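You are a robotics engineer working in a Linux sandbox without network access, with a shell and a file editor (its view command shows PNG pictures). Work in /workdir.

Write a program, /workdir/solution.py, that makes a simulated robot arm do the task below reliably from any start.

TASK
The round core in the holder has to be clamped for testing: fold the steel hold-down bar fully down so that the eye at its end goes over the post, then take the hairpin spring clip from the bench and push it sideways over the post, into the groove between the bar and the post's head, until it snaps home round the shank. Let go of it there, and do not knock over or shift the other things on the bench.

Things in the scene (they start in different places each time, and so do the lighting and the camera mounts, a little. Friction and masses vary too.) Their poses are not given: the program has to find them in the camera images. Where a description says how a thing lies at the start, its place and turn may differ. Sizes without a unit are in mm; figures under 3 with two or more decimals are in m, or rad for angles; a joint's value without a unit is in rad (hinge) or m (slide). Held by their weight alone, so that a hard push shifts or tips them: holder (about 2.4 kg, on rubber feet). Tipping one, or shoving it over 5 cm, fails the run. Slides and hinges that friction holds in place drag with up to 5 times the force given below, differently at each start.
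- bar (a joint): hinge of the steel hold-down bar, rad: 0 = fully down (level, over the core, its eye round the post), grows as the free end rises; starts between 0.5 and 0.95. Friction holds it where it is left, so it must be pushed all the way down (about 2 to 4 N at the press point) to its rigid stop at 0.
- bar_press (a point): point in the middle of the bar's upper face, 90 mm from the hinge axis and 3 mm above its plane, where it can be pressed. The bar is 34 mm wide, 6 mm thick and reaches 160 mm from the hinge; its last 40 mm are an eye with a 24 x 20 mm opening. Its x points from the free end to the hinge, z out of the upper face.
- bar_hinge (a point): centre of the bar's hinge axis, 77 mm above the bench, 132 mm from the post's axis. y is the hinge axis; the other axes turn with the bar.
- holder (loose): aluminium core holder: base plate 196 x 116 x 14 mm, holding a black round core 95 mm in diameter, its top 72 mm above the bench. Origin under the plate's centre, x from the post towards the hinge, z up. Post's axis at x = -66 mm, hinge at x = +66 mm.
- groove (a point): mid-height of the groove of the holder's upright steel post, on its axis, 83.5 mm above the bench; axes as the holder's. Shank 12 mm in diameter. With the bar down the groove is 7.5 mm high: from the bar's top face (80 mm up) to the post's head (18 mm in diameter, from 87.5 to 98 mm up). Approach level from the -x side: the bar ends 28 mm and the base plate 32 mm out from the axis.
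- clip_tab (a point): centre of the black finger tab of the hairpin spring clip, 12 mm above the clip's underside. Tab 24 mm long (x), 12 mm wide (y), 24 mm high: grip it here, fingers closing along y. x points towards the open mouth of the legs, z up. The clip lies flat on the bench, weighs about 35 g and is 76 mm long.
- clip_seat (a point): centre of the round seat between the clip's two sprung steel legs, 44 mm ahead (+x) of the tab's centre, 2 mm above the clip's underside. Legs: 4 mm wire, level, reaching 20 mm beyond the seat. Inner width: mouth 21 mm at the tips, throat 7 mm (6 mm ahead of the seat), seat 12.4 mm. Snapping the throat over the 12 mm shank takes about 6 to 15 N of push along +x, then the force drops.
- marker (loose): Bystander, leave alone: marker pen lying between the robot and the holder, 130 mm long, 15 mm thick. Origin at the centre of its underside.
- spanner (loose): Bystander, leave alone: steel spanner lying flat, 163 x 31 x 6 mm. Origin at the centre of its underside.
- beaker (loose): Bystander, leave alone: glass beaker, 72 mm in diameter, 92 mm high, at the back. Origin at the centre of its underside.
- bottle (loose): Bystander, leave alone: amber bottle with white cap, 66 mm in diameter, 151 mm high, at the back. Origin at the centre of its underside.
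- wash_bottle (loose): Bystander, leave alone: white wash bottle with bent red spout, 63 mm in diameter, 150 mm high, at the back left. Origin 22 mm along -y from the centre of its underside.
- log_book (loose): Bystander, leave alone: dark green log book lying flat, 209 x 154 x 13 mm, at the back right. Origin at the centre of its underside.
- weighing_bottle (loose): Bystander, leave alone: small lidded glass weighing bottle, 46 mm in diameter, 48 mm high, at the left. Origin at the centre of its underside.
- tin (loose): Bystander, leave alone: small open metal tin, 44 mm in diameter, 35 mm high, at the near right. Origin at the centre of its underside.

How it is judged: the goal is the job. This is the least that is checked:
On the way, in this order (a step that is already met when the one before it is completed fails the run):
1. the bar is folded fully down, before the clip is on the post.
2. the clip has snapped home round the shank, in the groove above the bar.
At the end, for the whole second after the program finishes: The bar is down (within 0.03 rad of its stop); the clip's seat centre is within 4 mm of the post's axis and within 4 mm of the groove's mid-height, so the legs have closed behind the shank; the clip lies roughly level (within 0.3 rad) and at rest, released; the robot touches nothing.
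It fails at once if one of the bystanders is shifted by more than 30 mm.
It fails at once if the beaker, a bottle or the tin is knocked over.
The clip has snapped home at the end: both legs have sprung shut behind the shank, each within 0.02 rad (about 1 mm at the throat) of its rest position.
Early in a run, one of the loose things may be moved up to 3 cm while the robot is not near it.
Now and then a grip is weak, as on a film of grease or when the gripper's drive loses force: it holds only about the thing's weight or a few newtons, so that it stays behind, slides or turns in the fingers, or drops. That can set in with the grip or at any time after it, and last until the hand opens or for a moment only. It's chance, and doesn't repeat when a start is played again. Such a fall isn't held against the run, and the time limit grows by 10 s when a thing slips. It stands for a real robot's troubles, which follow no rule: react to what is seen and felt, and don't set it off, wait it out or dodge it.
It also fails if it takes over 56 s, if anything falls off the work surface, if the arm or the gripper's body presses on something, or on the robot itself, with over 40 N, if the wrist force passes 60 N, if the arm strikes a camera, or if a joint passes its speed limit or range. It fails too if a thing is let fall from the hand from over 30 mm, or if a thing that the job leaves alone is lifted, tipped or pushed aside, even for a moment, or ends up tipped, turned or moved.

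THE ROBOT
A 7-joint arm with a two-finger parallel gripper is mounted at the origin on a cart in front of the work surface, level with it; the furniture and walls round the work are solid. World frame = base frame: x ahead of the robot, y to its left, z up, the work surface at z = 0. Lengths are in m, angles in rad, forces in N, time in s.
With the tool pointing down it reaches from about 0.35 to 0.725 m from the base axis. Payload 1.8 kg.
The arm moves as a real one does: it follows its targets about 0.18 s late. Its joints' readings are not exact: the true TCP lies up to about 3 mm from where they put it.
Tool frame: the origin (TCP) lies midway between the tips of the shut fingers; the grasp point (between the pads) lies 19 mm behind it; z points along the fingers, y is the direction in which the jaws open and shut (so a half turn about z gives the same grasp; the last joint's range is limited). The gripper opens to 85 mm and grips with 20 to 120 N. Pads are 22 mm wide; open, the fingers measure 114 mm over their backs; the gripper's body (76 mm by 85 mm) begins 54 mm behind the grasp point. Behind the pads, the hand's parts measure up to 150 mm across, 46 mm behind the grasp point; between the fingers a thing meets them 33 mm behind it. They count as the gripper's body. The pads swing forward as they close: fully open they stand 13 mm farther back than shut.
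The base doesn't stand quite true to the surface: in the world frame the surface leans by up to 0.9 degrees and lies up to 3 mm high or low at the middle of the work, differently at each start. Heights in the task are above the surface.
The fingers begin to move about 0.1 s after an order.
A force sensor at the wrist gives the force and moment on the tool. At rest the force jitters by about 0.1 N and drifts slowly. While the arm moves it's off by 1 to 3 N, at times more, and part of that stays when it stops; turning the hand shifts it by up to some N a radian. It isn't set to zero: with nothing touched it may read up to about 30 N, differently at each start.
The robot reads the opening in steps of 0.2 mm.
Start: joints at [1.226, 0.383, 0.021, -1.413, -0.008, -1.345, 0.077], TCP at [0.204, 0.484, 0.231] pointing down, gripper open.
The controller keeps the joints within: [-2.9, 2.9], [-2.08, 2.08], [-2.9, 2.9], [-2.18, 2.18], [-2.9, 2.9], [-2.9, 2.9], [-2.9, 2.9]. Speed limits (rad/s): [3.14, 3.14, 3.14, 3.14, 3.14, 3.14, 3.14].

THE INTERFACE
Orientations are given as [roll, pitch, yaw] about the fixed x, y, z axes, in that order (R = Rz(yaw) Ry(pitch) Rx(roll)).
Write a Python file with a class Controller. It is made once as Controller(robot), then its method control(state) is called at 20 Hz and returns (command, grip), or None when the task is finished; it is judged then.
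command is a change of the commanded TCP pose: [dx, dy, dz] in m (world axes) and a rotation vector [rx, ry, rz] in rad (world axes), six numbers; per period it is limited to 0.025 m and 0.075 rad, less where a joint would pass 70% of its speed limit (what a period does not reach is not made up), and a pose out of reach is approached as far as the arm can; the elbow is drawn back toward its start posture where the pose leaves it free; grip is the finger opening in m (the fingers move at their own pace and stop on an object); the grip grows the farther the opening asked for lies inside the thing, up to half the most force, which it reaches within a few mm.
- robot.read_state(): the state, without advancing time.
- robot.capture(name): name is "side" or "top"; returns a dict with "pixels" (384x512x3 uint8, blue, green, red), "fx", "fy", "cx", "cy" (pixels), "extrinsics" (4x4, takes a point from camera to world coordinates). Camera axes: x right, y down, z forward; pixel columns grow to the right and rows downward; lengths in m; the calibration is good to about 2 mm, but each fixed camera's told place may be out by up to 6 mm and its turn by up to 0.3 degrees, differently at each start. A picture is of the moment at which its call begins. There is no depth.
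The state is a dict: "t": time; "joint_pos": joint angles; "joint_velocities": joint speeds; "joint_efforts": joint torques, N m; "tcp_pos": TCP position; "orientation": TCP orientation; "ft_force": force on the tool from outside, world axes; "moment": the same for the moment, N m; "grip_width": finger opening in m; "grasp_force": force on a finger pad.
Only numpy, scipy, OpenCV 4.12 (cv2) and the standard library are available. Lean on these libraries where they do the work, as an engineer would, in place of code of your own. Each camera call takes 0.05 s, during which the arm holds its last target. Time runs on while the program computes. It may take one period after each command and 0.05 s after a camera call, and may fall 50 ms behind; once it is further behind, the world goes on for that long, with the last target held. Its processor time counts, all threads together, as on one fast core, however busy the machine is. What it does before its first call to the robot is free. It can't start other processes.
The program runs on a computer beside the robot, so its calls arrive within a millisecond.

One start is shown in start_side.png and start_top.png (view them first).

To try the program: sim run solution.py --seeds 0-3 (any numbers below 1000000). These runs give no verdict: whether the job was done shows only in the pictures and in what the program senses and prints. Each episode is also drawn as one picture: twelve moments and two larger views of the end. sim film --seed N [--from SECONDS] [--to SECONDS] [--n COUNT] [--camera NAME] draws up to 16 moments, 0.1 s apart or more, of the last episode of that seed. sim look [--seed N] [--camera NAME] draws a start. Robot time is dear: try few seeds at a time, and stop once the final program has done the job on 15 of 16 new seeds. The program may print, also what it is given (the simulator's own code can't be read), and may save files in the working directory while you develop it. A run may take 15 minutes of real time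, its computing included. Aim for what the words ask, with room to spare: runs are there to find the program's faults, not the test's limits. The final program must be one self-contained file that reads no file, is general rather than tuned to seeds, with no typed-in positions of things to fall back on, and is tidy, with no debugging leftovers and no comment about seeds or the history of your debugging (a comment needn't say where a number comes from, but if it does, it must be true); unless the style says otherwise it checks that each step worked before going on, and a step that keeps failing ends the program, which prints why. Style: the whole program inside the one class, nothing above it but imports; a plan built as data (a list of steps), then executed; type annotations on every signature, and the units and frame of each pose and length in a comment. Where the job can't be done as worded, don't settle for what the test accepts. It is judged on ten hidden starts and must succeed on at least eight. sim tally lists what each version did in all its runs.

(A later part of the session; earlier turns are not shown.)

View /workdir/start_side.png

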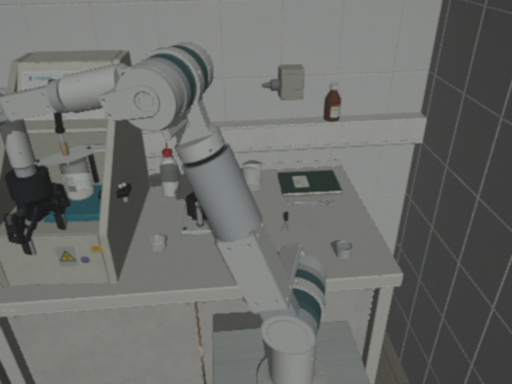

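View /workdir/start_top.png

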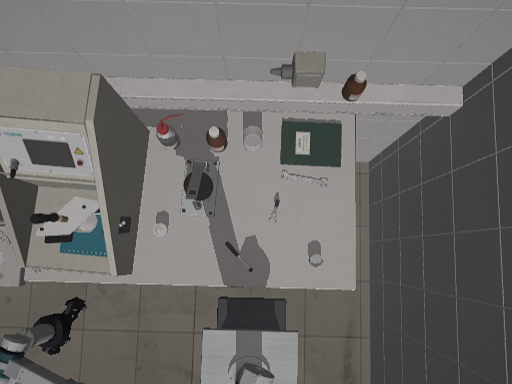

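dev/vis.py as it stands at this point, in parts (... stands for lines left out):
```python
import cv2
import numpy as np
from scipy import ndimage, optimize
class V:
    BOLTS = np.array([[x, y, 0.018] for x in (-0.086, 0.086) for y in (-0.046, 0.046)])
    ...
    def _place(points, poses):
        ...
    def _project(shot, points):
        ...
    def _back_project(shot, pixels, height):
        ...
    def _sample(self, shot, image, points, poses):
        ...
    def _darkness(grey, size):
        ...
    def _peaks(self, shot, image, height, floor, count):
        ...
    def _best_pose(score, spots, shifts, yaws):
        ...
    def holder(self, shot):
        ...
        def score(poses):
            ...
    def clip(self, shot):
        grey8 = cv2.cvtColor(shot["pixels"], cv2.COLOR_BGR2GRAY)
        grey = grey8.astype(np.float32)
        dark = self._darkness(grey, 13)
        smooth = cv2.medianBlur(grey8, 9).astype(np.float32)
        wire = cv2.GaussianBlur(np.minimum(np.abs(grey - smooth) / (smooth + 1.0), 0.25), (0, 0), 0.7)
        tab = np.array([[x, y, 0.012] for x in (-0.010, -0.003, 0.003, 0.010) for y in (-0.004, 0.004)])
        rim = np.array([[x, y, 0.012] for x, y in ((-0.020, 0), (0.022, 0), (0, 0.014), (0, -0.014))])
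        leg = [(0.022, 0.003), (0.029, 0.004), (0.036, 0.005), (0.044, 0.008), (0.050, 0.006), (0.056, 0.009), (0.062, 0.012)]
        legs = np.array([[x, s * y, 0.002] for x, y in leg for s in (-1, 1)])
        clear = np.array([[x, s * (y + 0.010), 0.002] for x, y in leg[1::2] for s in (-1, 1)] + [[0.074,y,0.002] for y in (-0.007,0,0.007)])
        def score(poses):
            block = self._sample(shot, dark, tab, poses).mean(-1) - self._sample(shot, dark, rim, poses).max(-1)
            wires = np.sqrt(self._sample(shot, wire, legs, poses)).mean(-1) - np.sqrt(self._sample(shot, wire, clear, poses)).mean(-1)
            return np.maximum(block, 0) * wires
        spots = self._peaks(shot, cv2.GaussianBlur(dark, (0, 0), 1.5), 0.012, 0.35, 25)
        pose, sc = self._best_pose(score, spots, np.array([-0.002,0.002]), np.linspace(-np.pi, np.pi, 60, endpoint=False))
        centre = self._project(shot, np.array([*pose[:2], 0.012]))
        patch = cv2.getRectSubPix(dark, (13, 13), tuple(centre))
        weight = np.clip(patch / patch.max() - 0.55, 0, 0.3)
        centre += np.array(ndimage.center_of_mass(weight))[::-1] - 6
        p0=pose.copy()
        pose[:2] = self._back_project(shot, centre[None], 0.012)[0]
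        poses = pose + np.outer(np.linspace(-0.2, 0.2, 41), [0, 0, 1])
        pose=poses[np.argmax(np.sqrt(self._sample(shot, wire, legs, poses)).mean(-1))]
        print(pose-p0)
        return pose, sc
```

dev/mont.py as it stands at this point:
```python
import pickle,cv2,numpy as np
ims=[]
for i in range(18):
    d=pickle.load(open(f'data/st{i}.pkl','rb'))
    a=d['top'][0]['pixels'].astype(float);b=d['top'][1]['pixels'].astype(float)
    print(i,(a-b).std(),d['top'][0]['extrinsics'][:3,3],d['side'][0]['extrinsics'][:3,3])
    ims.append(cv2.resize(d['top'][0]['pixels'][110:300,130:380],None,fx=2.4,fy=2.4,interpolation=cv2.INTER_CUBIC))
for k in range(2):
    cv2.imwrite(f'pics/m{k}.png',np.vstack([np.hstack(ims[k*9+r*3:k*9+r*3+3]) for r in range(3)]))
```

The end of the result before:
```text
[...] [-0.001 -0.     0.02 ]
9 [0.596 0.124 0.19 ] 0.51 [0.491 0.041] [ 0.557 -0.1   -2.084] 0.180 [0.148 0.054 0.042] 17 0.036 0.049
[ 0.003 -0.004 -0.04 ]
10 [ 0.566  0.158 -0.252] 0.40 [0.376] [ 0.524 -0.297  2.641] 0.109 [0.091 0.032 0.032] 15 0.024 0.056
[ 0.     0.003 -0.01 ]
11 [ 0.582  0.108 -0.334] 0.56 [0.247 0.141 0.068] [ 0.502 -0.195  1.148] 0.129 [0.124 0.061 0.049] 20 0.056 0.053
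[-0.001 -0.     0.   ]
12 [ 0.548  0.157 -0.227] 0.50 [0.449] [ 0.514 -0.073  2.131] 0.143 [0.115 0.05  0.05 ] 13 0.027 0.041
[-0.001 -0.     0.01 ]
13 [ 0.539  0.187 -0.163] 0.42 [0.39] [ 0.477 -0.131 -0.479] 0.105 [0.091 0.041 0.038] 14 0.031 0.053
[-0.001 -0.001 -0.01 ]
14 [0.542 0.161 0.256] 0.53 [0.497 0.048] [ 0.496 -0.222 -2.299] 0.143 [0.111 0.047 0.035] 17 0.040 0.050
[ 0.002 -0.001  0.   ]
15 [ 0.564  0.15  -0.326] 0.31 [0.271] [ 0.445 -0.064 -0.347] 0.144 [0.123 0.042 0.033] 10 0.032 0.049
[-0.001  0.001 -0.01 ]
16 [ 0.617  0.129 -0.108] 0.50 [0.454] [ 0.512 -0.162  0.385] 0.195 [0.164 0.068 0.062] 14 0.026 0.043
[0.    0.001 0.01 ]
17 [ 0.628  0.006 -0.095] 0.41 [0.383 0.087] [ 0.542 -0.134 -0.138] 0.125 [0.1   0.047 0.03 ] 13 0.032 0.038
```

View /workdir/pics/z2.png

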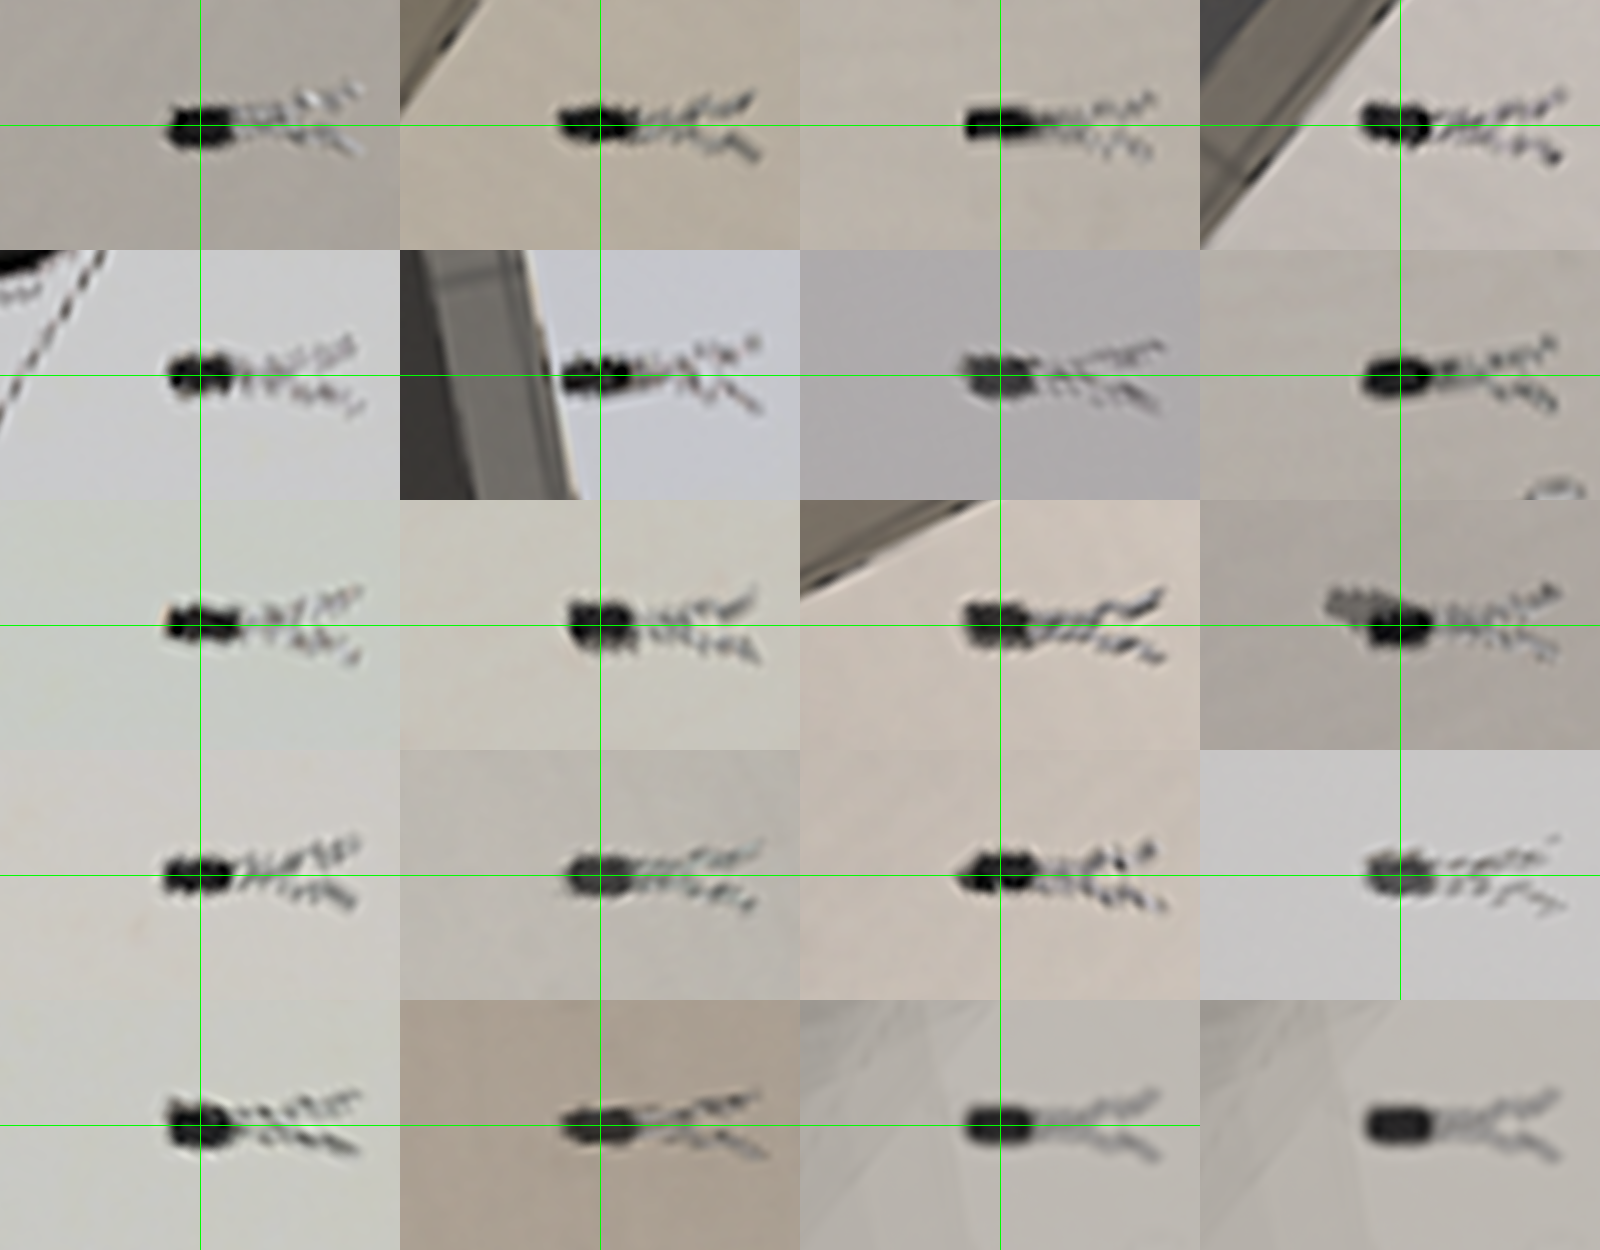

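```bash
cd /workdir; python3 - <<'E'
s=open('dev/vis.py').read().replace("        print(pose-p0)\n","")
s+='''
import pickle
from scipy.spatial.transform import Rotation as Rot
class Controller(V):
    def __init__(s, robot):
        s.r=robot; s.g=s.run(); s.log=[]; s.grip=0.0; s.tag=''; s.rot=np.zeros(3); s.pics=[]
    def control(s, st):
        s.st=st
        if not s.log:
            s.sent=np.r_[st['tcp_pos'],st['orientation'][2]]; s.tg=s.sent.copy()
        try: next(s.g)
        except StopIteration:
            pickle.dump((s.log,s.pics),open('/workdir/data/exp.pkl','wb')); return None
        d=s.tg-s.sent; s.sent=s.tg.copy()
        s.log.append((s.tag,st,s.tg.copy(),s.grip))
        r=s.rot+[0,0,d[3]]; s.rot=np.zeros(3)
        return np.r_[d[:3],r], s.grip
    def move(s,goal,v=0.3,via=None):
        a=s.tg.copy(); goal=np.array(goal,float); m=(a+goal)/2 if via is None else np.array(via)
        T=max((np.linalg.norm((m-a)[:3])+np.linalg.norm((goal-m)[:3]))/v,abs(goal[3]-a[3])/0.9,0.3)
        n=int(np.ceil(T/0.05))
        for k in range(1,n+1):
            u=k/n;u=u*u*(3-2*u); s.tg=(1-u)**2*a+2*u*(1-u)*m+u*u*goal; yield
    def wait(s,t):
        for _ in range(int(t/0.05)): yield
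    def run(s):
        s.tag='stage'
        yield from s.move([0.33,0.17,0.25,0.3],0.25,[0.17,0.30,0.25,0.8])
        yield from s.wait(0.8)
        c=s.r.capture('top'); s.pics+=[c,s.r.capture('side')]; h,_=s.holder(c); print(h,s.clip(c))
        ex=np.array([np.cos(h[2]),np.sin(h[2]),0,0]); ez=np.array([0,0,1.,0]); ey=np.array([-ex[1],ex[0],0,0])
        H=np.array([h[0],h[1],0.077,h[2]])+0.066*ex
        def arc(a,r): return H+(-r*np.cos(a)+0.003*np.sin(a)+0.011)*ex+(r*np.sin(a)+0.003*np.cos(a))*ez
        s.tag='over'
        p=arc(1.1,0.105)
        yield from s.move([p[0],p[1],0.25,p[3]],0.25)
        yield from s.move(p,0.15)
        yield from s.wait(0.6)
        f0=s.st['ft_force'].copy()
        s.tag='arc'
        for a in np.linspace(1.1,0.1,50):
            s.tg=arc(a,0.105); yield
        s.tag='press'
        for k in range(80):
            s.tg=s.tg-0.0004*ez; yield
            if s.st['ft_force'][2]-f0[2]>25: break
        s.tag='hold'
        yield from s.wait(0.5)
        s.tag='up'
        yield from s.move(s.tg+0.04*ez,0.1)
        s.grip=0.05
        yield from s.wait(0.4)
        P=H-0.132*ex; P[2]=0.087
        yield from s.move(P+0.03*ez,0.1)
        yield from s.move(P,0.05)
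        yield from s.wait(0.6)
        for sg in(1,-1):
            s.tag='side'
            f0=s.st['ft_force'].copy()
            for k in range(80):
                s.tg=s.tg+sg*0.0005*ey; yield
                if np.linalg.norm(s.st['ft_force']-f0)>5: break
            s.tag='hold'
            yield from s.wait(0.4)
            yield from s.move(P,0.05)
            yield from s.wait(0.4)
        yield from s.move(P+0.05*ez,0.1)
'''
open('dev/exp.py','w').write(s)
E
time sim run dev/exp.py --seeds 0
cat > dev/pl.py <<'E'
import pickle,numpy as np,sys
np.set_printoptions(precision=1,suppress=True,linewidth=220,sign=' ',floatmode='fixed')
log,_=pickle.load(open('/workdir/data/exp.pkl','rb'))
f0=log[0][1]['ft_force'];m0=log[0][1]['moment']
for i,(tag,st,tg,g) in enumerate(log):
    if i%(1 if tag in('press','hold') else 3)==0: print('%.2f'%st['t'],tag,st['tcp_pos']*1e3,(tg[:3]-st['tcp_pos'])*1e3,st['ft_force']-f0,(st['moment']-m0)*1e2,'%.3f %.3f %.3f %.1f'%(st['orientation'][0],st['orientation'][1],st['orientation'][2]-tg[3],st['grip_width']*1e3))
E
python3 dev/pl.py
```

```text
seed 0: ran (21.97 s, 0.07 s of it while the program computed)
  peaks (forces smoothed over 0.04 s; joint_speed as a share of its limit): {'wrist_N': 33.43, 'joint_speed': 0.38}
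  printed:
    [ 0.62940065  0.11638276 -0.33915168] (array([ 0.58654534, -0.23773601,  0.56346461]), np.float64(0.16009996831417084))
seed 0 drawn, picture: /workdir/pics/film_19_0.png
1 run
0.00 stage [ 198.3  485.3  226.3] [-0.2 -1.1  0.1] [ 0.0  0.0  0.0] [ 0.0  0.0  0.0] -3.132 0.008 0.002 85.4
0.15 stage [ 198.8  485.2  226.6] [ -2.6 -15.7   1.7] [ 0.2  0.7  0.3] [ 3.9 -1.3  1.4] -3.133 0.007 0.031 79.9
0.30 stage [ 200.5  475.0  229.6] [ -6.4 -34.2   2.1] [ 0.3  1.0  0.6] [ 6.4 -3.3  0.1] -3.138 0.005 0.069 59.0
0.45 stage [ 200.4  451.7  234.0] [ -5.1 -49.4   2.1] [ 0.8  0.8  1.0] [ 3.9 -2.1  1.4] -3.140 0.003 0.106 36.2
0.60 stage [ 200.4  418.3  238.6] [  2.0 -59.5   1.8] [-0.3  0.3  0.3] [ 0.9 -0.1  0.7] -3.141 0.002 0.138 12.4
0.75 stage [ 204.0  378.2  243.3] [ 13.1 -64.3   0.8] [-1.4 -0.6  1.1] [ 0.3  1.1  1.5] -3.140 0.001 0.162 0.0
0.90 stage [ 216.1  334.3  247.6] [ 23.0 -63.2  -0.7] [-0.2 -0.7  0.1] [-2.7 -0.4  1.7] -3.141 0.000 0.172 0.0
1.05 stage [ 234.7  291.1  250.9] [ 31.2 -57.8  -2.1] [ 0.7  0.1  0.7] [-4.0  2.0  2.8] -3.139 0.001 0.170 0.0
1.20 stage [ 259.1  250.7  253.0] [ 34.5 -48.0  -3.4] [ 2.0  0.6 -0.1] [-6.3  1.9  2.5] -3.140 0.003 0.153 0.0
1.35 stage [ 285.8  215.8  253.4] [ 30.8 -34.5  -3.4] [ 0.8  0.3 -1.1] [-6.3  0.3  2.6] -3.141 0.001 0.118 0.0
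1.50 stage [ 310.4  186.2  253.7] [ 18.7 -15.4  -3.7] [ 2.0 -0.2  0.4] [-7.1 -2.1  2.6] 3.140 0.005 0.060 0.0
1.65 stage [ 328.9  168.8  254.1] [ 1.1  1.2 -4.1] [ 2.7 -0.6  0.6] [-8.9 -5.4  3.3] 3.139 0.000 0.001 0.0
1.80 stage [ 333.9  168.0  254.5] [-3.9  2.0 -4.5] [ 1.6 -0.9  0.2] [-8.2  0.2  3.1] -3.141 0.000 -0.009 0.0
1.95 stage [ 333.4  171.8  254.4] [-3.4 -1.8 -4.4] [ 1.6 -0.2 -0.3] [-4.4  5.3  2.4] -3.136 0.002 -0.004 0.0
2.10 stage [ 335.5  169.3  254.5] [-5.5  0.7 -4.5] [ 1.2 -0.6  0.3] [-5.0  4.6  3.9] -3.141 0.001 -0.008 0.0
2.25 stage [ 336.4  169.1  254.4] [-6.4  0.9 -4.4] [ 1.3 -0.4  0.1] [-5.2  1.9  1.7] 3.142 0.001 -0.009 0.0
2.40 over [ 337.0  169.0  255.2] [-5.7  0.7 -5.2] [ 1.4 -0.6 -0.0] [-6.4  3.0  4.4] 3.142 -0.001 -0.007 0.0
2.73 over [ 336.9  169.0  255.6] [12.7 -2.8 -5.6] [ 1.4 -0.4 -0.0] [-5.6  5.0  3.7] -3.140 -0.002 0.028 0.0
2.88 over [ 345.7  164.4  254.8] [39.3 -5.2 -4.8] [ 1.1 -1.5  0.5] [-8.2  6.1  5.0] 3.139 0.005 0.074 0.0
3.02 over [ 373.4  161.7  254.9] [ 58.7 -11.6  -4.9] [ 0.7 -1.7  1.8] [-4.6  6.9  4.0] -3.142 0.005 0.114 0.0
3.17 over [ 414.9  154.3  255.2] [ 70.8 -14.7  -5.2] [ 0.7 -1.0 -0.6] [-5.2  6.0  5.5] 3.141 0.005 0.138 0.0
3.33 over [ 465.7  143.0  255.6] [ 74.3 -14.0  -5.6] [ 2.8 -2.7 -0.1] [-8.5  6.3  3.9] 3.138 0.004 0.143 0.0
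3.48 over [ 519.6  133.0  255.6] [ 70.4 -13.7  -5.6] [ 1.6 -0.8 -0.4] [-5.2  4.9  4.6] 3.138 0.004 0.134 0.0
3.62 over [ 573.2  122.8  255.4] [ 56.7 -11.3  -5.4] [ 1.3 -1.7 -1.1] [-7.8  3.3  4.2] 3.139 -0.001 0.110 0.0
3.77 over [ 617.3  114.2  254.7] [37.2 -7.5 -4.7] [ 2.3 -1.9  0.9] [-5.7  4.5  6.8] 3.141 0.000 0.070 0.0
3.92 over [ 648.8  105.0  253.7] [10.8  0.7 -5.5] [ 1.9 -1.1 -0.1] [-5.7  2.7  6.9] 3.141 0.001 0.014 0.0
4.08 over [ 662.5  100.7  252.2] [ -2.9   5.0 -25.6] [ 2.2 -1.8  1.1] [-5.3  6.0  6.0] 3.141 0.001 -0.014 0.0
4.22 over [ 666.1  101.4  242.3] [ -6.4   4.3 -46.9] [ 2.0 -2.7  2.1] [-10.1   7.8   7.7] 3.141 -0.003 -0.015 0.0
4.38 over [ 667.5  104.3  216.0] [ -7.9   1.5 -42.2] [ 1.1 -1.2  0.7] [-8.2  7.6  6.1] -3.140 -0.005 -0.013 0.0
4.53 over [ 667.1  105.5  190.8] [ -7.5   0.2 -18.9] [ 2.1 -1.4 -0.7] [-10.8   6.7   7.1] -3.140 -0.003 -0.011 0.0
4.67 over [ 666.4  106.2  180.3] [-6.8 -0.5 -8.3] [ 1.7 -2.0  0.2] [-6.3  7.7  7.6] -3.140 -0.002 -0.009 0.0
4.83 over [ 666.1  105.1  176.4] [-6.4  0.7 -4.5] [ 1.7 -1.7  0.1] [-7.8  6.2  7.4] 3.141 0.000 -0.009 0.0
4.97 over [ 665.7  104.5  174.4] [-6.1  1.2 -2.4] [ 1.7 -1.7 -0.1] [-6.5  8.2  6.6] 3.140 0.003 -0.010 0.0
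5.12 arc [ 665.8  104.0  175.4] [-9.8  3.0 -5.3] [ 1.2 -1.7  0.3] [-6.7  8.5  6.5] 3.140 0.002 -0.010 0.0
5.28 arc [ 663.8  104.2  175.1] [-13.1   4.7  -8.3] [ 1.8 -2.1  0.4] [-7.9  6.9  6.8] 3.141 0.000 -0.011 0.0
5.42 arc [ 659.3  105.0  173.0] [-13.7   5.6  -9.6] [ 1.6 -1.7  0.2] [-8.0  8.6  8.2] 3.141 0.000 -0.012 0.0
5.58 arc [ 654.3  106.6  169.9] [-13.5   5.8 -10.4] [ 1.7 -1.7  0.6] [-6.8  7.6  6.5] 3.141 -0.000 -0.012 0.0
5.72 arc [ 649.1  109.6  166.3] [-13.0   4.4 -10.8] [ 2.2 -2.0  0.8] [-5.7  7.0  5.0] -3.141 0.000 -0.011 0.0
5.88 arc [ 644.4  111.4  162.3] [-12.7   4.2 -11.3] [ 2.0 -2.0  0.8] [-5.6  7.4  6.8] -3.142 -0.000 -0.010 0.0
6.03 arc [ 639.8  113.1  158.0] [-12.3   3.9 -11.7] [ 1.8 -1.4  0.8] [-7.6  7.9  6.4] 3.142 -0.000 -0.010 0.0
6.17 arc [ 636.6  114.3  155.0] [-12.9   4.1 -13.6] [ 2.2 -1.6  4.2] [-2.4 -1.1  7.0] -3.141 -0.004 -0.010 -0.0
6.33 arc [ 631.5  116.1  149.4] [-11.3   3.5 -13.3] [ 1.3 -1.7  4.4] [-1.4 10.9  7.2] -3.141 -0.000 -0.010 -0.0
6.47 arc [ 626.8  117.8  143.7] [ -9.9   3.0 -13.0] [ 1.3 -1.0  3.9] [  3.5  11.3   6.6] 3.141 0.003 -0.010 -0.0
6.62 arc [ 623.6  118.9  138.1] [ -9.6   2.9 -13.0] [ 1.0 -1.1  3.8] [  4.8  17.7   6.0] 3.141 0.003 -0.010 -0.0
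6.78 arc [ 620.8  119.9  132.5] [ -9.4   2.9 -13.2] [ 0.9 -1.4  3.6] [  3.0  23.1   6.9] 3.141 0.002 -0.010 -0.0
6.92 arc [ 618.1  120.8  126.7] [ -9.1   2.8 -13.4] [ 0.4 -0.9  3.9] [  2.6  27.7   5.3] 3.141 0.002 -0.010 -0.0
7.08 arc [ 615.8  121.7  120.8] [ -8.7   2.6 -13.6] [ 0.6 -1.1  3.8] [  4.1  32.0   7.2] -3.142 0.001 -0.010 -0.0
7.22 arc [ 613.7  122.5  114.9] [ -8.1   2.3 -13.9] [ 0.2 -1.0  3.4] [  4.1  39.1   6.0] -3.141 0.001 -0.010 -0.0
7.38 arc [ 612.2  123.1  109.5] [ -7.8   2.1 -14.8] [ 0.5 -1.0  3.2] [  4.6  40.8   7.7] -3.141 -0.000 -0.010 -0.0
7.53 press [ 611.2  123.5  104.8] [ -7.4   1.9 -14.7] [ 0.1 -1.0  3.2] [  3.4  42.3   7.4] -3.140 -0.002 -0.010 -0.0
7.58 press [ 610.9  123.6  102.9] [ -7.2   1.8 -13.3] [ 0.2 -1.0  3.1] [  3.0  44.3   7.8] -3.140 -0.003 -0.010 -0.0
7.62 press [ 610.5  123.8  100.6] [ -6.7   1.6 -11.4] [-0.3 -1.2  2.4] [  0.0  44.8   7.4] -3.140 -0.002 -0.010 -0.0
7.67 press [ 610.1  124.0   98.7] [-6.3  1.4 -9.8] [-0.5 -1.3  2.7] [-0.3 44.5  7.4] -3.141 -0.002 -0.009 -0.0
7.72 press [ 609.9  124.1   97.3] [-6.1  1.3 -8.8] [-0.5 -1.2  2.5] [-1.6 44.9  5.3] -3.141 -0.002 -0.004 -0.0
7.78 press [ 609.8  124.2   96.3] [-6.0  1.2 -8.2] [-0.1 -1.4  2.9] [-4.4 45.6  6.3] 3.141 -0.002 0.002 -0.0
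7.83 press [ 609.7  124.3   95.4] [-5.9  1.1 -7.7] [-0.1 -1.5  2.7] [-5.7 45.1  7.2] 3.141 -0.001 0.001 -0.0
7.88 press [ 609.6  124.3   94.7] [-5.9  1.1 -7.4] [-0.2 -1.3  2.9] [-7.0 46.2  6.8] 3.141 -0.001 -0.001 -0.0
7.92 press [ 609.6  124.3   94.0] [-5.8  1.1 -7.1] [-0.4 -1.3  3.1] [-5.8 47.4  6.8] 3.141 -0.000 -0.003 -0.0
7.97 press [ 609.6  124.3   93.5] [-5.9  1.1 -7.0] [-0.6 -1.7  2.8] [-3.4 48.4  8.7] 3.141 -0.000 -0.004 -0.0
8.03 press [ 609.6  124.4   93.0] [-5.9  1.1 -6.9] [-0.3 -1.6  2.7] [-2.9 48.3  7.6] -3.142 0.000 -0.005 -0.0
8.07 press [ 609.6  124.4   92.5] [-5.8  1.1 -6.8] [-0.2 -1.1  2.8] [-1.5 49.6  5.4] -3.141 0.000 -0.006 -0.0
8.12 press [ 609.6  124.4   92.0] [-5.8  1.1 -6.7] [-0.5 -1.3  2.9] [  0.8  48.4   7.8] -3.141 0.001 -0.007 -0.0
8.18 press [ 609.7  124.4   91.6] [-5.9  1.1 -6.7] [-0.4 -1.1  2.9] [  0.2  48.3   6.3] -3.141 0.000 -0.008 -0.0
8.22 press [ 609.7  124.4   91.2] [-5.9  1.1 -6.7] [-0.4 -1.3  3.0] [  2.5  49.2   6.1] -3.141 0.001 -0.008 -0.0
8.28 press [ 609.7  124.4   90.7] [-5.9  1.0 -6.7] [-0.3 -1.2  2.7] [  2.0  50.9   6.1] -3.141 0.001 -0.009 -0.0
8.32 press [ 609.7  124.4   90.3] [-5.9  1.1 -6.6] [-0.3 -1.6  3.0] [  2.8  48.8   7.3] -3.141 0.001 -0.009 -0.0
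8.38 press [ 609.7  124.4   89.9] [-6.0  1.1 -6.7] [-0.4 -1.3  2.6] [  2.9  48.7   6.0] -3.140 0.001 -0.009 -0.0
8.43 press [ 609.7  124.4   89.5] [-5.9  1.1 -6.7] [-0.4 -1.2  2.9] [  6.1  49.8   5.1] -3.140 0.001 -0.009 -0.0
8.47 press [ 609.7  124.4   89.1] [-5.9  1.0 -6.6] [-0.6 -1.1  3.0] [  5.4  50.7   8.2] -3.140 0.001 -0.010 -0.0
8.53 press [ 609.8  124.3   88.7] [-6.0  1.1 -6.6] [-0.3 -0.8  2.7] [  7.4  45.3   6.5] -3.140 0.001 -0.010 -0.0
8.57 press [ 609.8  124.3   88.3] [-6.0  1.1 -6.7] [-0.3 -1.0  2.6] [  9.1  48.2   8.9] -3.140 0.001 -0.010 -0.0
8.62 press [ 609.7  124.4   87.9] [-6.0  1.1 -6.7] [-0.3 -1.2  2.6] [  9.4  48.6   7.2] -3.140 0.001 -0.010 -0.0
8.68 press [ 609.7  124.4   87.5] [-5.9  1.1 -6.6] [-0.4 -1.0  2.5] [  9.2  48.0   6.9] -3.140 0.001 -0.010 -0.0
8.72 press [ 609.7  124.3   87.1] [-6.0  1.1 -6.6] [ 0.0 -0.7  2.8] [ 12.3  47.9   9.0] -3.140 0.001 -0.010 -0.0
8.78 press [ 609.8  124.3   86.7] [-6.0  1.1 -6.7] [ 0.2 -0.8  2.6] [ 12.4  47.9   6.5] -3.140 0.001 -0.010 -0.0
8.82 press [ 609.7  124.3   86.3] [-6.0  1.1 -6.7] [-0.4 -0.6  2.5] [ 13.5  48.3   8.0] -3.140 0.001 -0.010 -0.0
8.88 press [ 609.7  124.3   85.9] [-5.9  1.1 -6.6] [-0.4 -0.7  2.4] [ 16.1  48.7   5.6] -3.140 0.001 -0.010 -0.0
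8.93 press [ 609.7  124.4   85.5] [-5.9  1.1 -6.6] [-0.5 -0.6  3.0] [ 13.8  49.7   7.9] -3.140 0.001 -0.010 0.0
8.97 press [ 609.7  124.4   85.1] [-5.9  1.1 -6.6] [-0.4 -0.9  2.9] [ 17.0  49.6   7.1] -3.140 0.001 -0.010 0.0
9.03 press [ 609.6  124.4   84.7] [-5.9  1.0 -6.6] [-0.6 -0.6  3.0] [ 16.2  52.0   8.0] -3.140 0.001 -0.010 0.0
9.07 press [ 609.6  124.4   84.6] [-5.9  1.0 -6.9] [-1.1 -0.6  4.0] [ 17.8  59.5   6.9] -3.140 0.001 -0.010 0.0
9.12 press [ 609.6  124.4   84.5] [-5.9  1.0 -7.2] [-1.6 -0.4  5.8] [ 19.7  70.9   8.1] -3.140 0.001 -0.010 0.0
9.18 press [ 609.7  124.4   84.5] [-5.9  1.0 -7.6] [-2.2 -0.4  7.3] [ 21.2  81.9   8.7] -3.140 0.001 -0.010 0.0
9.22 press [ 609.7  124.4   84.4] [-5.9  1.0 -8.0] [-2.7 -0.5  8.3] [ 21.4  92.1   8.4] -3.140 0.000 -0.010 0.0
9.28 press [ 609.7  124.4   84.4] [-5.9  1.0 -8.3] [-3.1 -0.3  9.9] [  20.3  100.3    6.4] -3.140 0.000 -0.010 0.0
9.32 press [ 609.7  124.4   84.4] [-5.9  1.0 -8.7] [-3.6 -0.3 11.0] [  20.6  110.0    8.5] -3.140 0.000 -0.010 0.0
9.38 press [ 609.7  124.4   84.3] [-5.9  1.0 -9.1] [-3.9 -0.3 12.3] [  21.6  118.2    8.9] -3.140 -0.000 -0.010 0.0
9.43 press [ 609.7  124.4   84.3] [-5.9  1.0 -9.4] [-4.5 -0.3 13.5] [  21.4  126.7    9.2] -3.140 -0.000 -0.010 0.0
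9.47 press [ 609.7  124.4   84.3] [-5.9  1.0 -9.8] [-4.8 -0.3 14.7] [  21.7  136.5    7.2] -3.140 -0.000 -0.010 0.0
9.53 press [ 609.7  124.4   84.3] [ -5.9   1.0 -10.2] [-5.3 -0.4 15.8] [  21.1  145.8    8.0] -3.140 -0.001 -0.010 0.0
9.57 press [ 609.7  124.4   84.2] [ -5.9   1.0 -10.6] [-5.8 -0.4 17.0] [  21.9  154.6    8.4] -3.140 -0.001 -0.010 0.0
9.62 press [ 609.7  124.4   84.2] [ -5.9   1.0 -10.9] [-6.2 -0.3 18.5] [  20.7  163.1    7.1] -3.140 -0.001 -0.010 0.0
9.68 press [ 609.7  124.4   84.2] [ -5.9   1.0 -11.3] [-6.9 -0.6 19.6] [  20.2  172.2    6.4] -3.140 -0.001 -0.010 0.0
9.72 press [ 609.7  124.4   84.1] [ -5.9   1.0 -11.7] [-7.4 -0.4 20.6] [  21.9  181.1    6.0] -3.140 -0.001 -0.010 0.0
9.78 press [ 609.7  124.4   84.1] [ -6.0   1.0 -12.0] [-7.8 -0.5 22.0] [  20.0  190.0    7.4] -3.140 -0.001 -0.010 0.0
9.82 press [ 609.7  124.4   84.1] [ -6.0   1.0 -12.4] [-8.1 -0.5 23.0] [  20.7  198.0    6.0] -3.140 -0.002 -0.009 0.0
9.88 press [ 609.7  124.4   84.1] [ -6.0   1.0 -12.8] [-8.6 -0.4 24.3] [  21.1  208.0    7.1] -3.140 -0.002 -0.009 0.0
9.93 hold [ 609.7  124.4   84.0] [ -6.0   1.0 -12.8] [-8.9 -0.5 25.4] [  21.3  216.1    6.8] -3.140 -0.002 -0.009 0.0
9.97 hold [ 609.8  124.4   84.0] [ -6.0   1.0 -12.7] [-9.7 -0.5 26.7] [  19.9  224.5    5.9] -3.140 -0.002 -0.009 0.0
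10.03 hold [ 609.8  124.4   84.0] [ -6.0   1.0 -12.7] [-9.9 -0.4 27.4] [  20.1  233.5    6.7] -3.140 -0.002 -0.009 0.0
10.07 hold [ 609.8  124.4   84.0] [ -6.0   1.0 -12.7] [-10.4  -0.5  28.5] [  18.3  238.6    6.2] -3.140 -0.002 -0.009 0.0
10.12 hold [ 609.8  124.4   84.0] [ -6.0   1.0 -12.7] [-10.4  -0.4  28.8] [  19.2  241.8    6.7] -3.141 -0.002 -0.009 0.0
10.18 hold [ 609.8  124.4   83.9] [ -6.0   1.0 -12.7] [-10.5  -0.5  29.4] [  20.2  244.8    6.1] -3.141 -0.002 -0.009 0.0
10.22 hold [ 609.8  124.4   83.9] [ -6.0   1.0 -12.7] [-10.8  -0.4  29.8] [  19.0  247.0    5.3] -3.141 -0.002 -0.009 0.0
10.28 hold [ 609.8  124.4   83.9] [ -6.0   1.0 -12.7] [-10.8  -0.6  30.0] [  19.6  249.7    5.3] -3.141 -0.002 -0.009 0.0
10.32 hold [ 609.8  124.4   83.9] [ -6.0   1.0 -12.7] [-11.0  -0.4  30.4] [  19.7  250.5    3.8] -3.141 -0.002 -0.009 0.0
10.38 hold [ 609.8  124.4   83.9] [ -6.0   1.0 -12.7] [-10.9  -0.5  30.6] [  17.7  253.2    5.7] -3.141 -0.002 -0.009 0.0
10.53 up [ 609.8  124.4   83.9] [-6.0  1.0  0.0] [-11.4  -0.5  31.1] [  18.2  259.8    4.8] -3.141 -0.002 -0.009 0.0
10.68 up [ 609.6  124.4   84.4] [-5.8  1.0 20.6] [-0.9 -0.2  9.1] [ 26.5  59.3   5.9] -3.141 -0.001 -0.009 0.0
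10.82 up [ 608.5  119.5   95.2] [-4.7  5.9 16.1] [ 1.3 -2.6 -0.1] [-4.4  8.7  7.3] 3.131 0.004 -0.011 0.0
10.97 up [ 611.0  118.8  110.3] [-7.3  6.6  1.0] [ 1.9 -2.1  0.9] [-7.4  7.7  6.1] 3.137 -0.002 -0.014 6.0
11.12 up [ 610.7  121.0  114.2] [-6.9  4.4 -2.9] [ 1.5 -2.0  0.4] [-8.1  8.3  7.0] 3.140 -0.001 -0.013 28.3
11.28 up [ 609.9  124.3  115.4] [-11.8   3.2  -3.2] [ 1.2 -1.8  0.7] [-7.8  9.3  6.9] 3.141 -0.001 -0.008 49.4
11.43 up [ 608.8  124.8  118.2] [-30.1   9.5  -3.0] [ 2.5 -2.6 -0.0] [-8.8  2.1  7.3] -3.140 -0.004 -0.009 50.1
11.57 up [ 594.8  128.3  120.3] [-27.6  10.0  -3.3] [ 1.8 -1.8  0.6] [-6.3  7.0  6.5] -3.139 -0.002 -0.013 50.1
11.72 up [ 577.6  139.8  122.7] [-10.4  -1.4 -10.4] [ 0.9 -0.8  1.6] [  5.1  14.7   6.6] -3.136 0.005 -0.007 50.1
11.88 up [ 574.6  136.5  120.1] [ -7.4   1.8 -18.1] [ 1.6 -2.5  0.4] [-9.6  5.9  7.5] 3.140 -0.001 -0.008 50.1
12.03 up [ 574.3  136.2  114.5] [ -7.2   2.2 -22.8] [ 1.9 -2.2  0.8] [-8.1  7.3  6.2] -3.140 -0.005 -0.009 50.1
12.18 up [ 573.5  136.9  103.1] [ -6.3   1.4 -16.1] [ 1.9 -1.8  0.0] [-7.9  8.6  6.5] -3.140 -0.002 -0.009 50.1
12.32 up [ 573.2  136.6   95.0] [-6.0  1.7 -8.0] [ 1.6 -1.3  0.2] [-6.6  8.5  7.4] -3.141 -0.000 -0.010 50.1
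12.47 up [ 573.3  136.5   92.7] [-6.1  1.8 -5.7] [ 1.5 -1.5  0.7] [-6.5  9.1  6.5] -3.142 -0.000 -0.010 50.1
12.62 up [ 573.3  136.5   92.2] [-6.2  1.8 -5.2] [ 1.8 -1.6  0.5] [-6.5  7.2  8.6] -3.142 -0.000 -0.010 50.1
12.78 side [ 573.3  136.5   92.1] [-5.9  2.3 -5.1] [ 1.7 -1.6  0.4] [-5.7  8.3  6.6] 3.142 -0.000 -0.010 50.1
12.93 side [ 573.2  136.5   91.9] [-5.4  3.7 -4.9] [ 1.8 -1.7  0.5] [-7.0  8.2  6.7] 3.141 0.000 -0.011 50.1
13.07 side [ 572.9  137.1   91.2] [-4.6  4.5 -4.2] [ 2.0 -1.6  0.4] [-5.7  6.9  5.1] 3.141 0.001 -0.012 50.1
13.22 side [ 572.4  137.8   90.5] [-3.6  5.2 -3.5] [ 1.3 -2.0  0.4] [-7.4  7.6  7.3] 3.139 0.003 -0.012 50.1
13.38 side [ 573.8  139.9   91.3] [-4.5  4.6 -4.3] [ 1.7 -1.5  0.3] [-6.7  7.4  6.8] 3.140 0.001 -0.011 50.1
13.53 side [ 574.8  141.8   91.6] [-5.0  4.1 -4.6] [ 1.5 -1.6  0.4] [-7.0  7.8  7.5] 3.141 0.001 -0.010 50.1
13.68 side [ 575.5  143.4   91.8] [-5.2  3.9 -4.8] [ 1.7 -1.7  0.4] [-7.5  8.3  7.6] 3.141 0.000 -0.010 50.1
13.82 side [ 576.1  144.9   91.9] [-5.3  3.8 -4.9] [ 1.5 -1.8  0.4] [-7.2  7.0  6.9] 3.141 0.000 -0.010 50.1
13.97 side [ 576.6  146.3   91.9] [-5.3  3.8 -4.9] [ 1.2 -1.7  0.9] [-7.4  9.3  7.7] 3.142 0.000 -0.010 50.1
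14.12 side [ 577.2  147.7   91.9] [-5.3  3.8 -4.9] [ 1.6 -1.6  0.4] [-5.7  8.4  6.5] 3.142 0.000 -0.010 50.1
14.28 side [ 577.7  149.2   92.0] [-5.4  3.8 -5.0] [ 1.6 -1.9  0.4] [-6.5  7.6  6.9] 3.142 0.000 -0.010 50.1
14.43 side [ 578.2  150.6   92.0] [-5.4  3.8 -5.0] [ 1.6 -1.8  0.3] [-7.6  6.8  6.4] 3.142 0.000 -0.010 50.1
14.57 side [ 578.6  151.6   91.9] [-5.3  4.2 -4.9] [ 1.3 -2.2  0.5] [-14.4  13.9   7.7] 3.140 -0.000 -0.010 50.1
14.72 side [ 578.9  151.6   91.8] [-5.1  5.6 -4.8] [ 0.0 -3.2  0.9] [-28.2  35.6   5.5] 3.139 0.000 -0.016 50.1
14.88 side [ 580.4  151.0   91.8] [-6.1  7.6 -4.8] [ 1.6 -3.1 -0.4] [-17.2  12.4   5.7] 3.139 -0.001 -0.022 50.1
15.03 side [ 580.6  151.7   91.8] [-5.8  8.3 -4.8] [-0.6 -4.5  0.0] [-56.5  46.1   6.7] 3.135 -0.002 -0.006 50.1
15.18 side [ 581.0  151.5   91.8] [-5.6  9.9 -4.8] [-1.2 -4.3 -0.2] [-54.3  58.9   5.3] 3.135 -0.002 -0.018 50.1
15.28 hold [ 581.2  151.6   91.8] [-5.7 10.3 -4.8] [-2.3 -5.8 -0.6] [-81.0  82.7   5.4] 3.130 -0.003 -0.022 50.1
15.32 hold [ 581.2  151.7   91.7] [-5.8 10.2 -4.7] [-3.3 -6.1 -0.5] [-85.2  96.1   3.8] 3.128 -0.004 -0.019 50.1
15.38 hold [ 581.2  151.7   91.6] [-5.8 10.2 -4.6] [-3.3 -6.6 -0.2] [-93.4 101.6   2.8] 3.126 -0.004 -0.017 50.1
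15.43 hold [ 581.2  151.8   91.6] [-5.8 10.2 -4.6] [-3.4 -6.7  0.0] [-97.9 105.9   2.8] 3.126 -0.004 -0.017 50.1
15.47 hold [ 581.3  151.8   91.6] [-5.8 10.2 -4.6] [-3.7 -6.8 -0.2] [-98.4 105.9   3.0] 3.126 -0.004 -0.017 50.1
15.53 hold [ 581.3  151.8   91.6] [-5.8 10.2 -4.6] [-3.9 -6.9 -0.1] [-100.2  107.5    4.1] 3.125 -0.004 -0.017 50.1
15.57 hold [ 581.3  151.8   91.6] [-5.8 10.2 -4.6] [-3.8 -7.0  0.2] [-100.8  108.3    2.3] 3.125 -0.004 -0.017 50.1
15.62 hold [ 581.3  151.8   91.6] [-5.8 10.2 -4.6] [-3.7 -6.7 -0.1] [-100.9  106.7    1.9] 3.125 -0.004 -0.017 50.1
15.68 hold [ 581.3  151.8   91.6] [-6.0  9.5 -4.6] [-3.6 -7.0  0.1] [-101.1  108.2    3.3] 3.125 -0.004 -0.017 50.1
15.72 hold [ 581.3  151.8   91.6] [-6.7  7.7 -4.6] [-3.8 -7.0 -0.0] [-101.2  108.6    2.0] 3.125 -0.004 -0.017 50.1
15.78 hold [ 581.3  151.8   91.6] [-7.6  5.1 -4.6] [-3.8 -6.9 -0.2] [-100.2  107.0    2.9] 3.125 -0.004 -0.017 50.1
15.82 hold [ 581.3  151.8   91.6] [-8.7  1.9 -4.6] [-3.8 -6.9 -0.2] [-100.0  108.8    2.6] 3.125 -0.004 -0.017 50.1
15.88 hold [ 581.3  151.8   91.6] [-9.9 -1.6 -4.6] [-3.7 -6.9  0.1] [-99.7 109.0   1.8] 3.125 -0.004 -0.017 50.1
15.93 hold [ 581.2  151.7   91.5] [-11.1  -5.1  -4.5] [-3.4 -6.0  0.9] [-91.4 104.8   2.0] 3.127 -0.003 -0.015 50.1
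15.97 hold [ 581.2  151.5   91.3] [-12.3  -8.1  -4.3] [-2.2 -4.7  2.1] [-71.8  82.9   3.5] 3.130 -0.003 -0.015 50.1
16.02 hold [ 580.9  151.5   91.4] [-12.9 -10.7  -4.4] [-0.2 -4.4  2.4] [-57.8  50.6   5.8] 3.136 -0.003 -0.014 50.1
16.07 hold [ 580.3  151.6   91.6] [-12.9 -12.6  -4.6] [ 1.9 -3.1  1.9] [-33.4  14.2  15.5] -3.140 -0.002 -0.000 50.1
16.12 hold [ 579.9  151.8   91.5] [-12.7 -13.4  -4.5] [ 2.7 -3.1  0.9] [-37.0  -4.0   9.5] -3.136 -0.005 0.005 50.1
16.18 hold [ 578.9  151.7   91.6] [-11.7 -13.4  -4.6] [ 3.0 -3.4  1.6] [-25.7  -3.8   6.9] -3.132 -0.005 0.006 50.1
16.23 hold [ 574.8  152.3   91.1] [ -7.7 -14.0  -4.1] [ 1.7 -0.7 -0.1] [ 0.2  9.6  6.6] -3.126 0.006 -0.001 50.1
16.27 hold [ 572.5  148.9   90.9] [ -5.4 -10.6  -3.9] [ 1.5 -2.9 -0.6] [-14.4  10.3   6.2] -3.134 0.007 0.003 50.1
16.32 hold [ 572.5  148.0   91.2] [-5.3 -9.6 -4.2] [ 1.7 -1.1  0.6] [-2.0  9.2  6.0] -3.132 0.006 -0.000 50.1
16.38 hold [ 572.6  145.5   91.4] [-5.5 -7.1 -4.4] [ 1.3 -2.2  0.2] [-7.9  8.0  6.5] -3.134 0.004 -0.001 50.1
16.43 hold [ 572.9  142.8   91.6] [-5.8 -4.4 -4.6] [ 1.2 -2.3  0.6] [-7.9  6.8  6.1] -3.137 0.002 -0.003 50.1
16.48 hold [ 573.1  140.7   91.7] [-5.9 -2.4 -4.7] [ 1.7 -1.6  0.4] [-7.8  6.3  6.8] -3.138 0.002 -0.005 50.1
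16.52 hold [ 573.2  139.2   91.8] [-6.0 -0.9 -4.8] [ 1.6 -1.4  0.6] [-7.9  7.3  7.4] -3.139 0.001 -0.007 50.1
16.68 side [ 573.3  137.2   91.9] [-6.6 -0.2 -4.9] [ 1.7 -1.4  0.5] [-6.6  8.5  7.1] -3.140 0.001 -0.010 50.1
16.82 side [ 572.7  137.2   91.9] [-6.5 -1.7 -4.9] [ 1.9 -1.4  0.7] [-7.0  6.3  5.8] -3.140 0.001 -0.008 50.1
16.98 side [ 572.4  134.9   92.0] [-6.8 -0.8 -5.0] [ 1.5 -1.8  0.4] [-7.6  7.8  5.7] -3.141 -0.000 -0.009 50.1
17.12 side [ 572.0  133.2   92.0] [-6.8 -0.5 -5.0] [ 1.7 -1.5  0.9] [-5.2  6.4  5.5] -3.142 -0.000 -0.010 50.1
17.27 side [ 571.5  131.5   92.0] [-6.9 -0.2 -5.0] [ 1.8 -1.6  0.4] [-7.1  7.6  6.2] 3.141 -0.000 -0.010 50.1
17.43 side [ 571.1  129.9   92.0] [-6.9 -0.1 -5.0] [ 1.6 -1.6  0.2] [-5.1  7.8  7.1] 3.141 -0.000 -0.010 50.1
17.57 side [ 570.5  128.6   92.0] [-6.9 -0.2 -5.0] [ 1.5 -1.5  0.1] [-7.0  8.9  6.3] 3.141 -0.000 -0.010 50.1
17.73 side [ 570.0  127.2   92.0] [-6.8 -0.2 -5.0] [ 1.3 -1.4  0.2] [-7.4  7.7  6.9] 3.141 -0.000 -0.010 50.1
17.88 side [ 569.5  125.9   92.0] [-6.8 -0.3 -5.0] [ 1.8 -1.4  0.2] [-6.5  7.3  6.1] 3.141 -0.000 -0.010 50.1
18.02 side [ 569.0  124.5   92.0] [-6.8 -0.3 -5.0] [ 1.8 -1.5  0.5] [-7.3  8.3  6.5] 3.142 -0.000 -0.010 50.1
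18.18 side [ 568.5  123.1   92.0] [-6.8 -0.3 -5.0] [ 1.9 -1.6  0.2] [-6.9  8.9  6.9] 3.142 -0.000 -0.010 50.1
18.32 side [ 568.0  121.7   92.0] [-6.8 -0.3 -5.0] [ 1.9 -1.6  0.6] [-6.5  9.1  7.2] 3.142 -0.000 -0.010 50.1
18.48 side [ 567.8  121.0   91.9] [-7.1 -1.0 -4.9] [ 1.8 -1.3  0.5] [-0.8  7.2  6.9] -3.140 -0.000 -0.010 50.1
18.62 side [ 567.4  120.8   91.9] [-7.2 -2.3 -4.9] [ 1.6  0.0 -0.2] [ 11.8   4.1   4.0] -3.137 -0.000 -0.023 50.1
18.77 side [ 567.3  120.7   91.9] [-7.6 -3.6 -4.9] [ 4.3  0.9 -0.8] [ 35.7 -42.5  -0.7] -3.134 -0.000 -0.017 50.1
18.82 hold [ 567.2  120.6   91.9] [-7.6 -3.5 -4.9] [ 5.3  1.6 -1.3] [ 45.3 -59.6  -2.9] -3.133 -0.000 -0.016 50.1
18.88 hold [ 567.2  120.6   92.0] [-7.5 -3.5 -5.0] [ 6.1  2.0 -1.8] [ 53.2 -74.9  -4.9] -3.133 -0.000 -0.016 50.1
18.93 hold [ 567.2  120.6   92.0] [-7.5 -3.4 -5.0] [ 6.5  2.2 -1.9] [ 58.3 -81.7  -6.5] -3.132 -0.000 -0.016 50.1
18.98 hold [ 567.2  120.5   92.0] [-7.5 -3.4 -5.0] [ 6.6  2.3 -2.1] [ 60.0 -83.5  -6.1] -3.131 -0.000 -0.016 50.1
19.02 hold [ 567.2  120.5   91.9] [-7.5 -3.4 -4.9] [ 6.9  2.4 -2.2] [ 62.0 -88.1  -8.4] -3.131 -0.000 -0.016 50.1
19.07 hold [ 567.2  120.5   92.0] [-7.5 -3.4 -5.0] [ 7.0  2.3 -2.2] [ 63.4 -87.3  -8.5] -3.131 -0.000 -0.016 50.1
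19.12 hold [ 567.2  120.5   92.0] [-7.5 -3.4 -5.0] [ 7.0  2.4 -2.1] [ 62.4 -89.9  -7.7] -3.131 -0.000 -0.016 50.1
19.18 hold [ 567.2  120.5   92.0] [-7.5 -3.4 -5.0] [ 7.0  2.7 -2.2] [ 63.6 -87.8  -6.7] -3.131 -0.000 -0.016 50.1
19.23 hold [ 567.2  120.5   91.9] [-7.3 -2.8 -4.9] [ 7.1  2.5 -2.0] [ 62.9 -89.1  -6.6] -3.131 -0.001 -0.016 50.1
19.27 hold [ 567.2  120.5   92.0] [-6.7 -1.2 -5.0] [ 7.0  2.6 -2.1] [ 62.9 -90.1  -7.0] -3.131 -0.001 -0.016 50.1
19.32 hold [ 567.2  120.5   92.0] [-5.9  1.2 -5.0] [ 7.1  2.7 -2.3] [ 64.9 -90.6  -8.2] -3.131 -0.001 -0.016 50.1
19.38 hold [ 567.2  120.5   91.9] [-4.9  4.1 -4.9] [ 6.9  2.6 -2.2] [ 63.1 -89.0  -6.8] -3.131 -0.001 -0.016 50.1
19.43 hold [ 567.1  120.5   91.9] [-3.7  7.2 -4.9] [ 7.0  2.6 -2.2] [ 63.7 -88.7  -7.1] -3.131 -0.000 -0.016 50.1
19.48 hold [ 567.1  120.6   92.0] [-2.6 10.3 -5.0] [ 6.2  1.9 -2.7] [ 55.8 -78.1  -5.7] -3.132 -0.001 -0.017 50.1
19.52 hold [ 567.0  120.7   92.5] [-1.5 13.0 -5.5] [ 4.8  0.8 -2.7] [ 34.7 -48.2  -2.7] -3.135 -0.001 -0.017 50.1
19.57 hold [ 567.0  120.9   92.8] [-0.6 15.3 -5.8] [ 3.0 -0.1 -1.3] [ 17.3 -14.3   4.3] -3.140 -0.001 -0.016 50.1
19.62 hold [ 567.5  121.0   93.1] [-0.5 16.7 -6.1] [ 1.5 -1.0  0.2] [-2.7 10.4  7.3] 3.137 -0.001 -0.015 50.1
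19.68 hold [ 568.4  121.6   93.5] [-1.3 16.7 -6.5] [ 1.5 -2.2  0.3] [-12.0   9.3   7.6] 3.132 -0.001 -0.014 50.1
19.73 hold [ 569.6  124.4   93.3] [-2.5 13.9 -6.3] [ 1.1 -1.4  0.5] [-4.8 10.0  6.6] 3.135 0.000 -0.017 50.1
19.77 hold [ 571.2  126.8   93.1] [-4.0 11.5 -6.1] [ 1.8 -2.0  0.4] [-8.5  6.5  6.7] 3.135 -0.001 -0.016 50.1
19.82 hold [ 572.6  130.0   92.8] [-5.4  8.3 -5.8] [ 1.3 -1.8  0.1] [-4.3  7.1  7.2] 3.139 -0.003 -0.015 50.1
19.88 hold [ 573.4  132.7   92.7] [-6.2  5.7 -5.7] [ 1.5 -2.2  0.0] [-6.5  5.3  5.7] 3.140 -0.004 -0.012 50.1
19.93 hold [ 573.0  135.3   92.4] [-5.8  3.1 -5.4] [ 1.3 -0.9  0.6] [ 0.6  7.7  5.5] -3.140 -0.001 -0.012 50.1
19.98 hold [ 573.2  135.2   92.2] [-6.1  3.1 -5.2] [ 1.8 -1.9  0.4] [-6.3  6.7  6.8] 3.140 -0.002 -0.010 50.1
20.02 hold [ 573.4  135.1   92.2] [-6.3  3.3 -5.2] [ 1.6 -1.8  0.6] [-7.1  8.2  5.7] 3.140 -0.002 -0.010 50.1
20.07 hold [ 573.5  135.3   92.2] [-6.3  3.1 -5.2] [ 1.9 -1.6  0.4] [-6.5  6.4  7.8] 3.140 -0.002 -0.010 50.1
20.12 hold [ 573.4  135.7   92.1] [-6.2  2.6 -3.9] [ 1.6 -1.7  0.5] [-6.2  8.6  6.2] 3.140 -0.001 -0.010 50.1
20.18 hold [ 573.3  136.0   92.0] [-6.2  2.3 -0.7] [ 1.9 -1.7  0.7] [-6.5  6.8  7.6] 3.141 -0.001 -0.010 50.1
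20.23 hold [ 573.3  136.1   92.1] [-6.1  2.2  4.0] [ 1.5 -1.6  0.3] [-6.7  9.0  7.3] 3.141 -0.001 -0.010 50.1
20.27 hold [ 573.2  136.2   92.4] [-6.0  2.1  9.6] [ 1.8 -2.0  0.2] [-6.9  6.9  6.3] 3.140 0.000 -0.010 50.1
20.32 hold [ 572.9  136.3   93.0] [-5.7  2.1 15.6] [ 1.9 -1.7  0.1] [-5.8  8.5  6.3] 3.139 0.002 -0.010 50.1
20.38 hold [ 572.4  136.5   94.5] [-5.3  1.9 20.9] [ 2.1 -1.9 -0.6] [-7.8  6.9  5.8] 3.138 0.004 -0.010 50.1
20.43 hold [ 572.1  136.8   98.1] [-4.9  1.5 23.9] [ 1.5 -1.4 -0.5] [-7.0  8.4  8.0] 3.138 0.006 -0.010 50.1
20.48 hold [ 572.4  137.1  103.6] [-5.3  1.3 24.3] [ 1.3 -1.6  0.1] [-5.3  6.7  5.3] 3.139 0.005 -0.009 50.1
20.52 hold [ 572.8  137.1  110.1] [-5.6  1.2 22.6] [ 1.4 -2.4  0.4] [-7.2  7.1  7.0] 3.139 0.003 -0.009 50.1
20.57 hold [ 573.0  137.4  116.8] [-5.8  0.9 19.0] [ 1.9 -1.8  0.4] [-6.0  6.5  7.1] 3.140 0.002 -0.008 50.1
20.62 hold [ 573.1  137.9  123.3] [-5.9  0.5 13.7] [ 2.0 -1.9 -0.1] [-4.7  9.4  6.1] 3.141 0.001 -0.008 50.1

real	1m20.633s
user	0m0.045s
sys	0m0.023s
```

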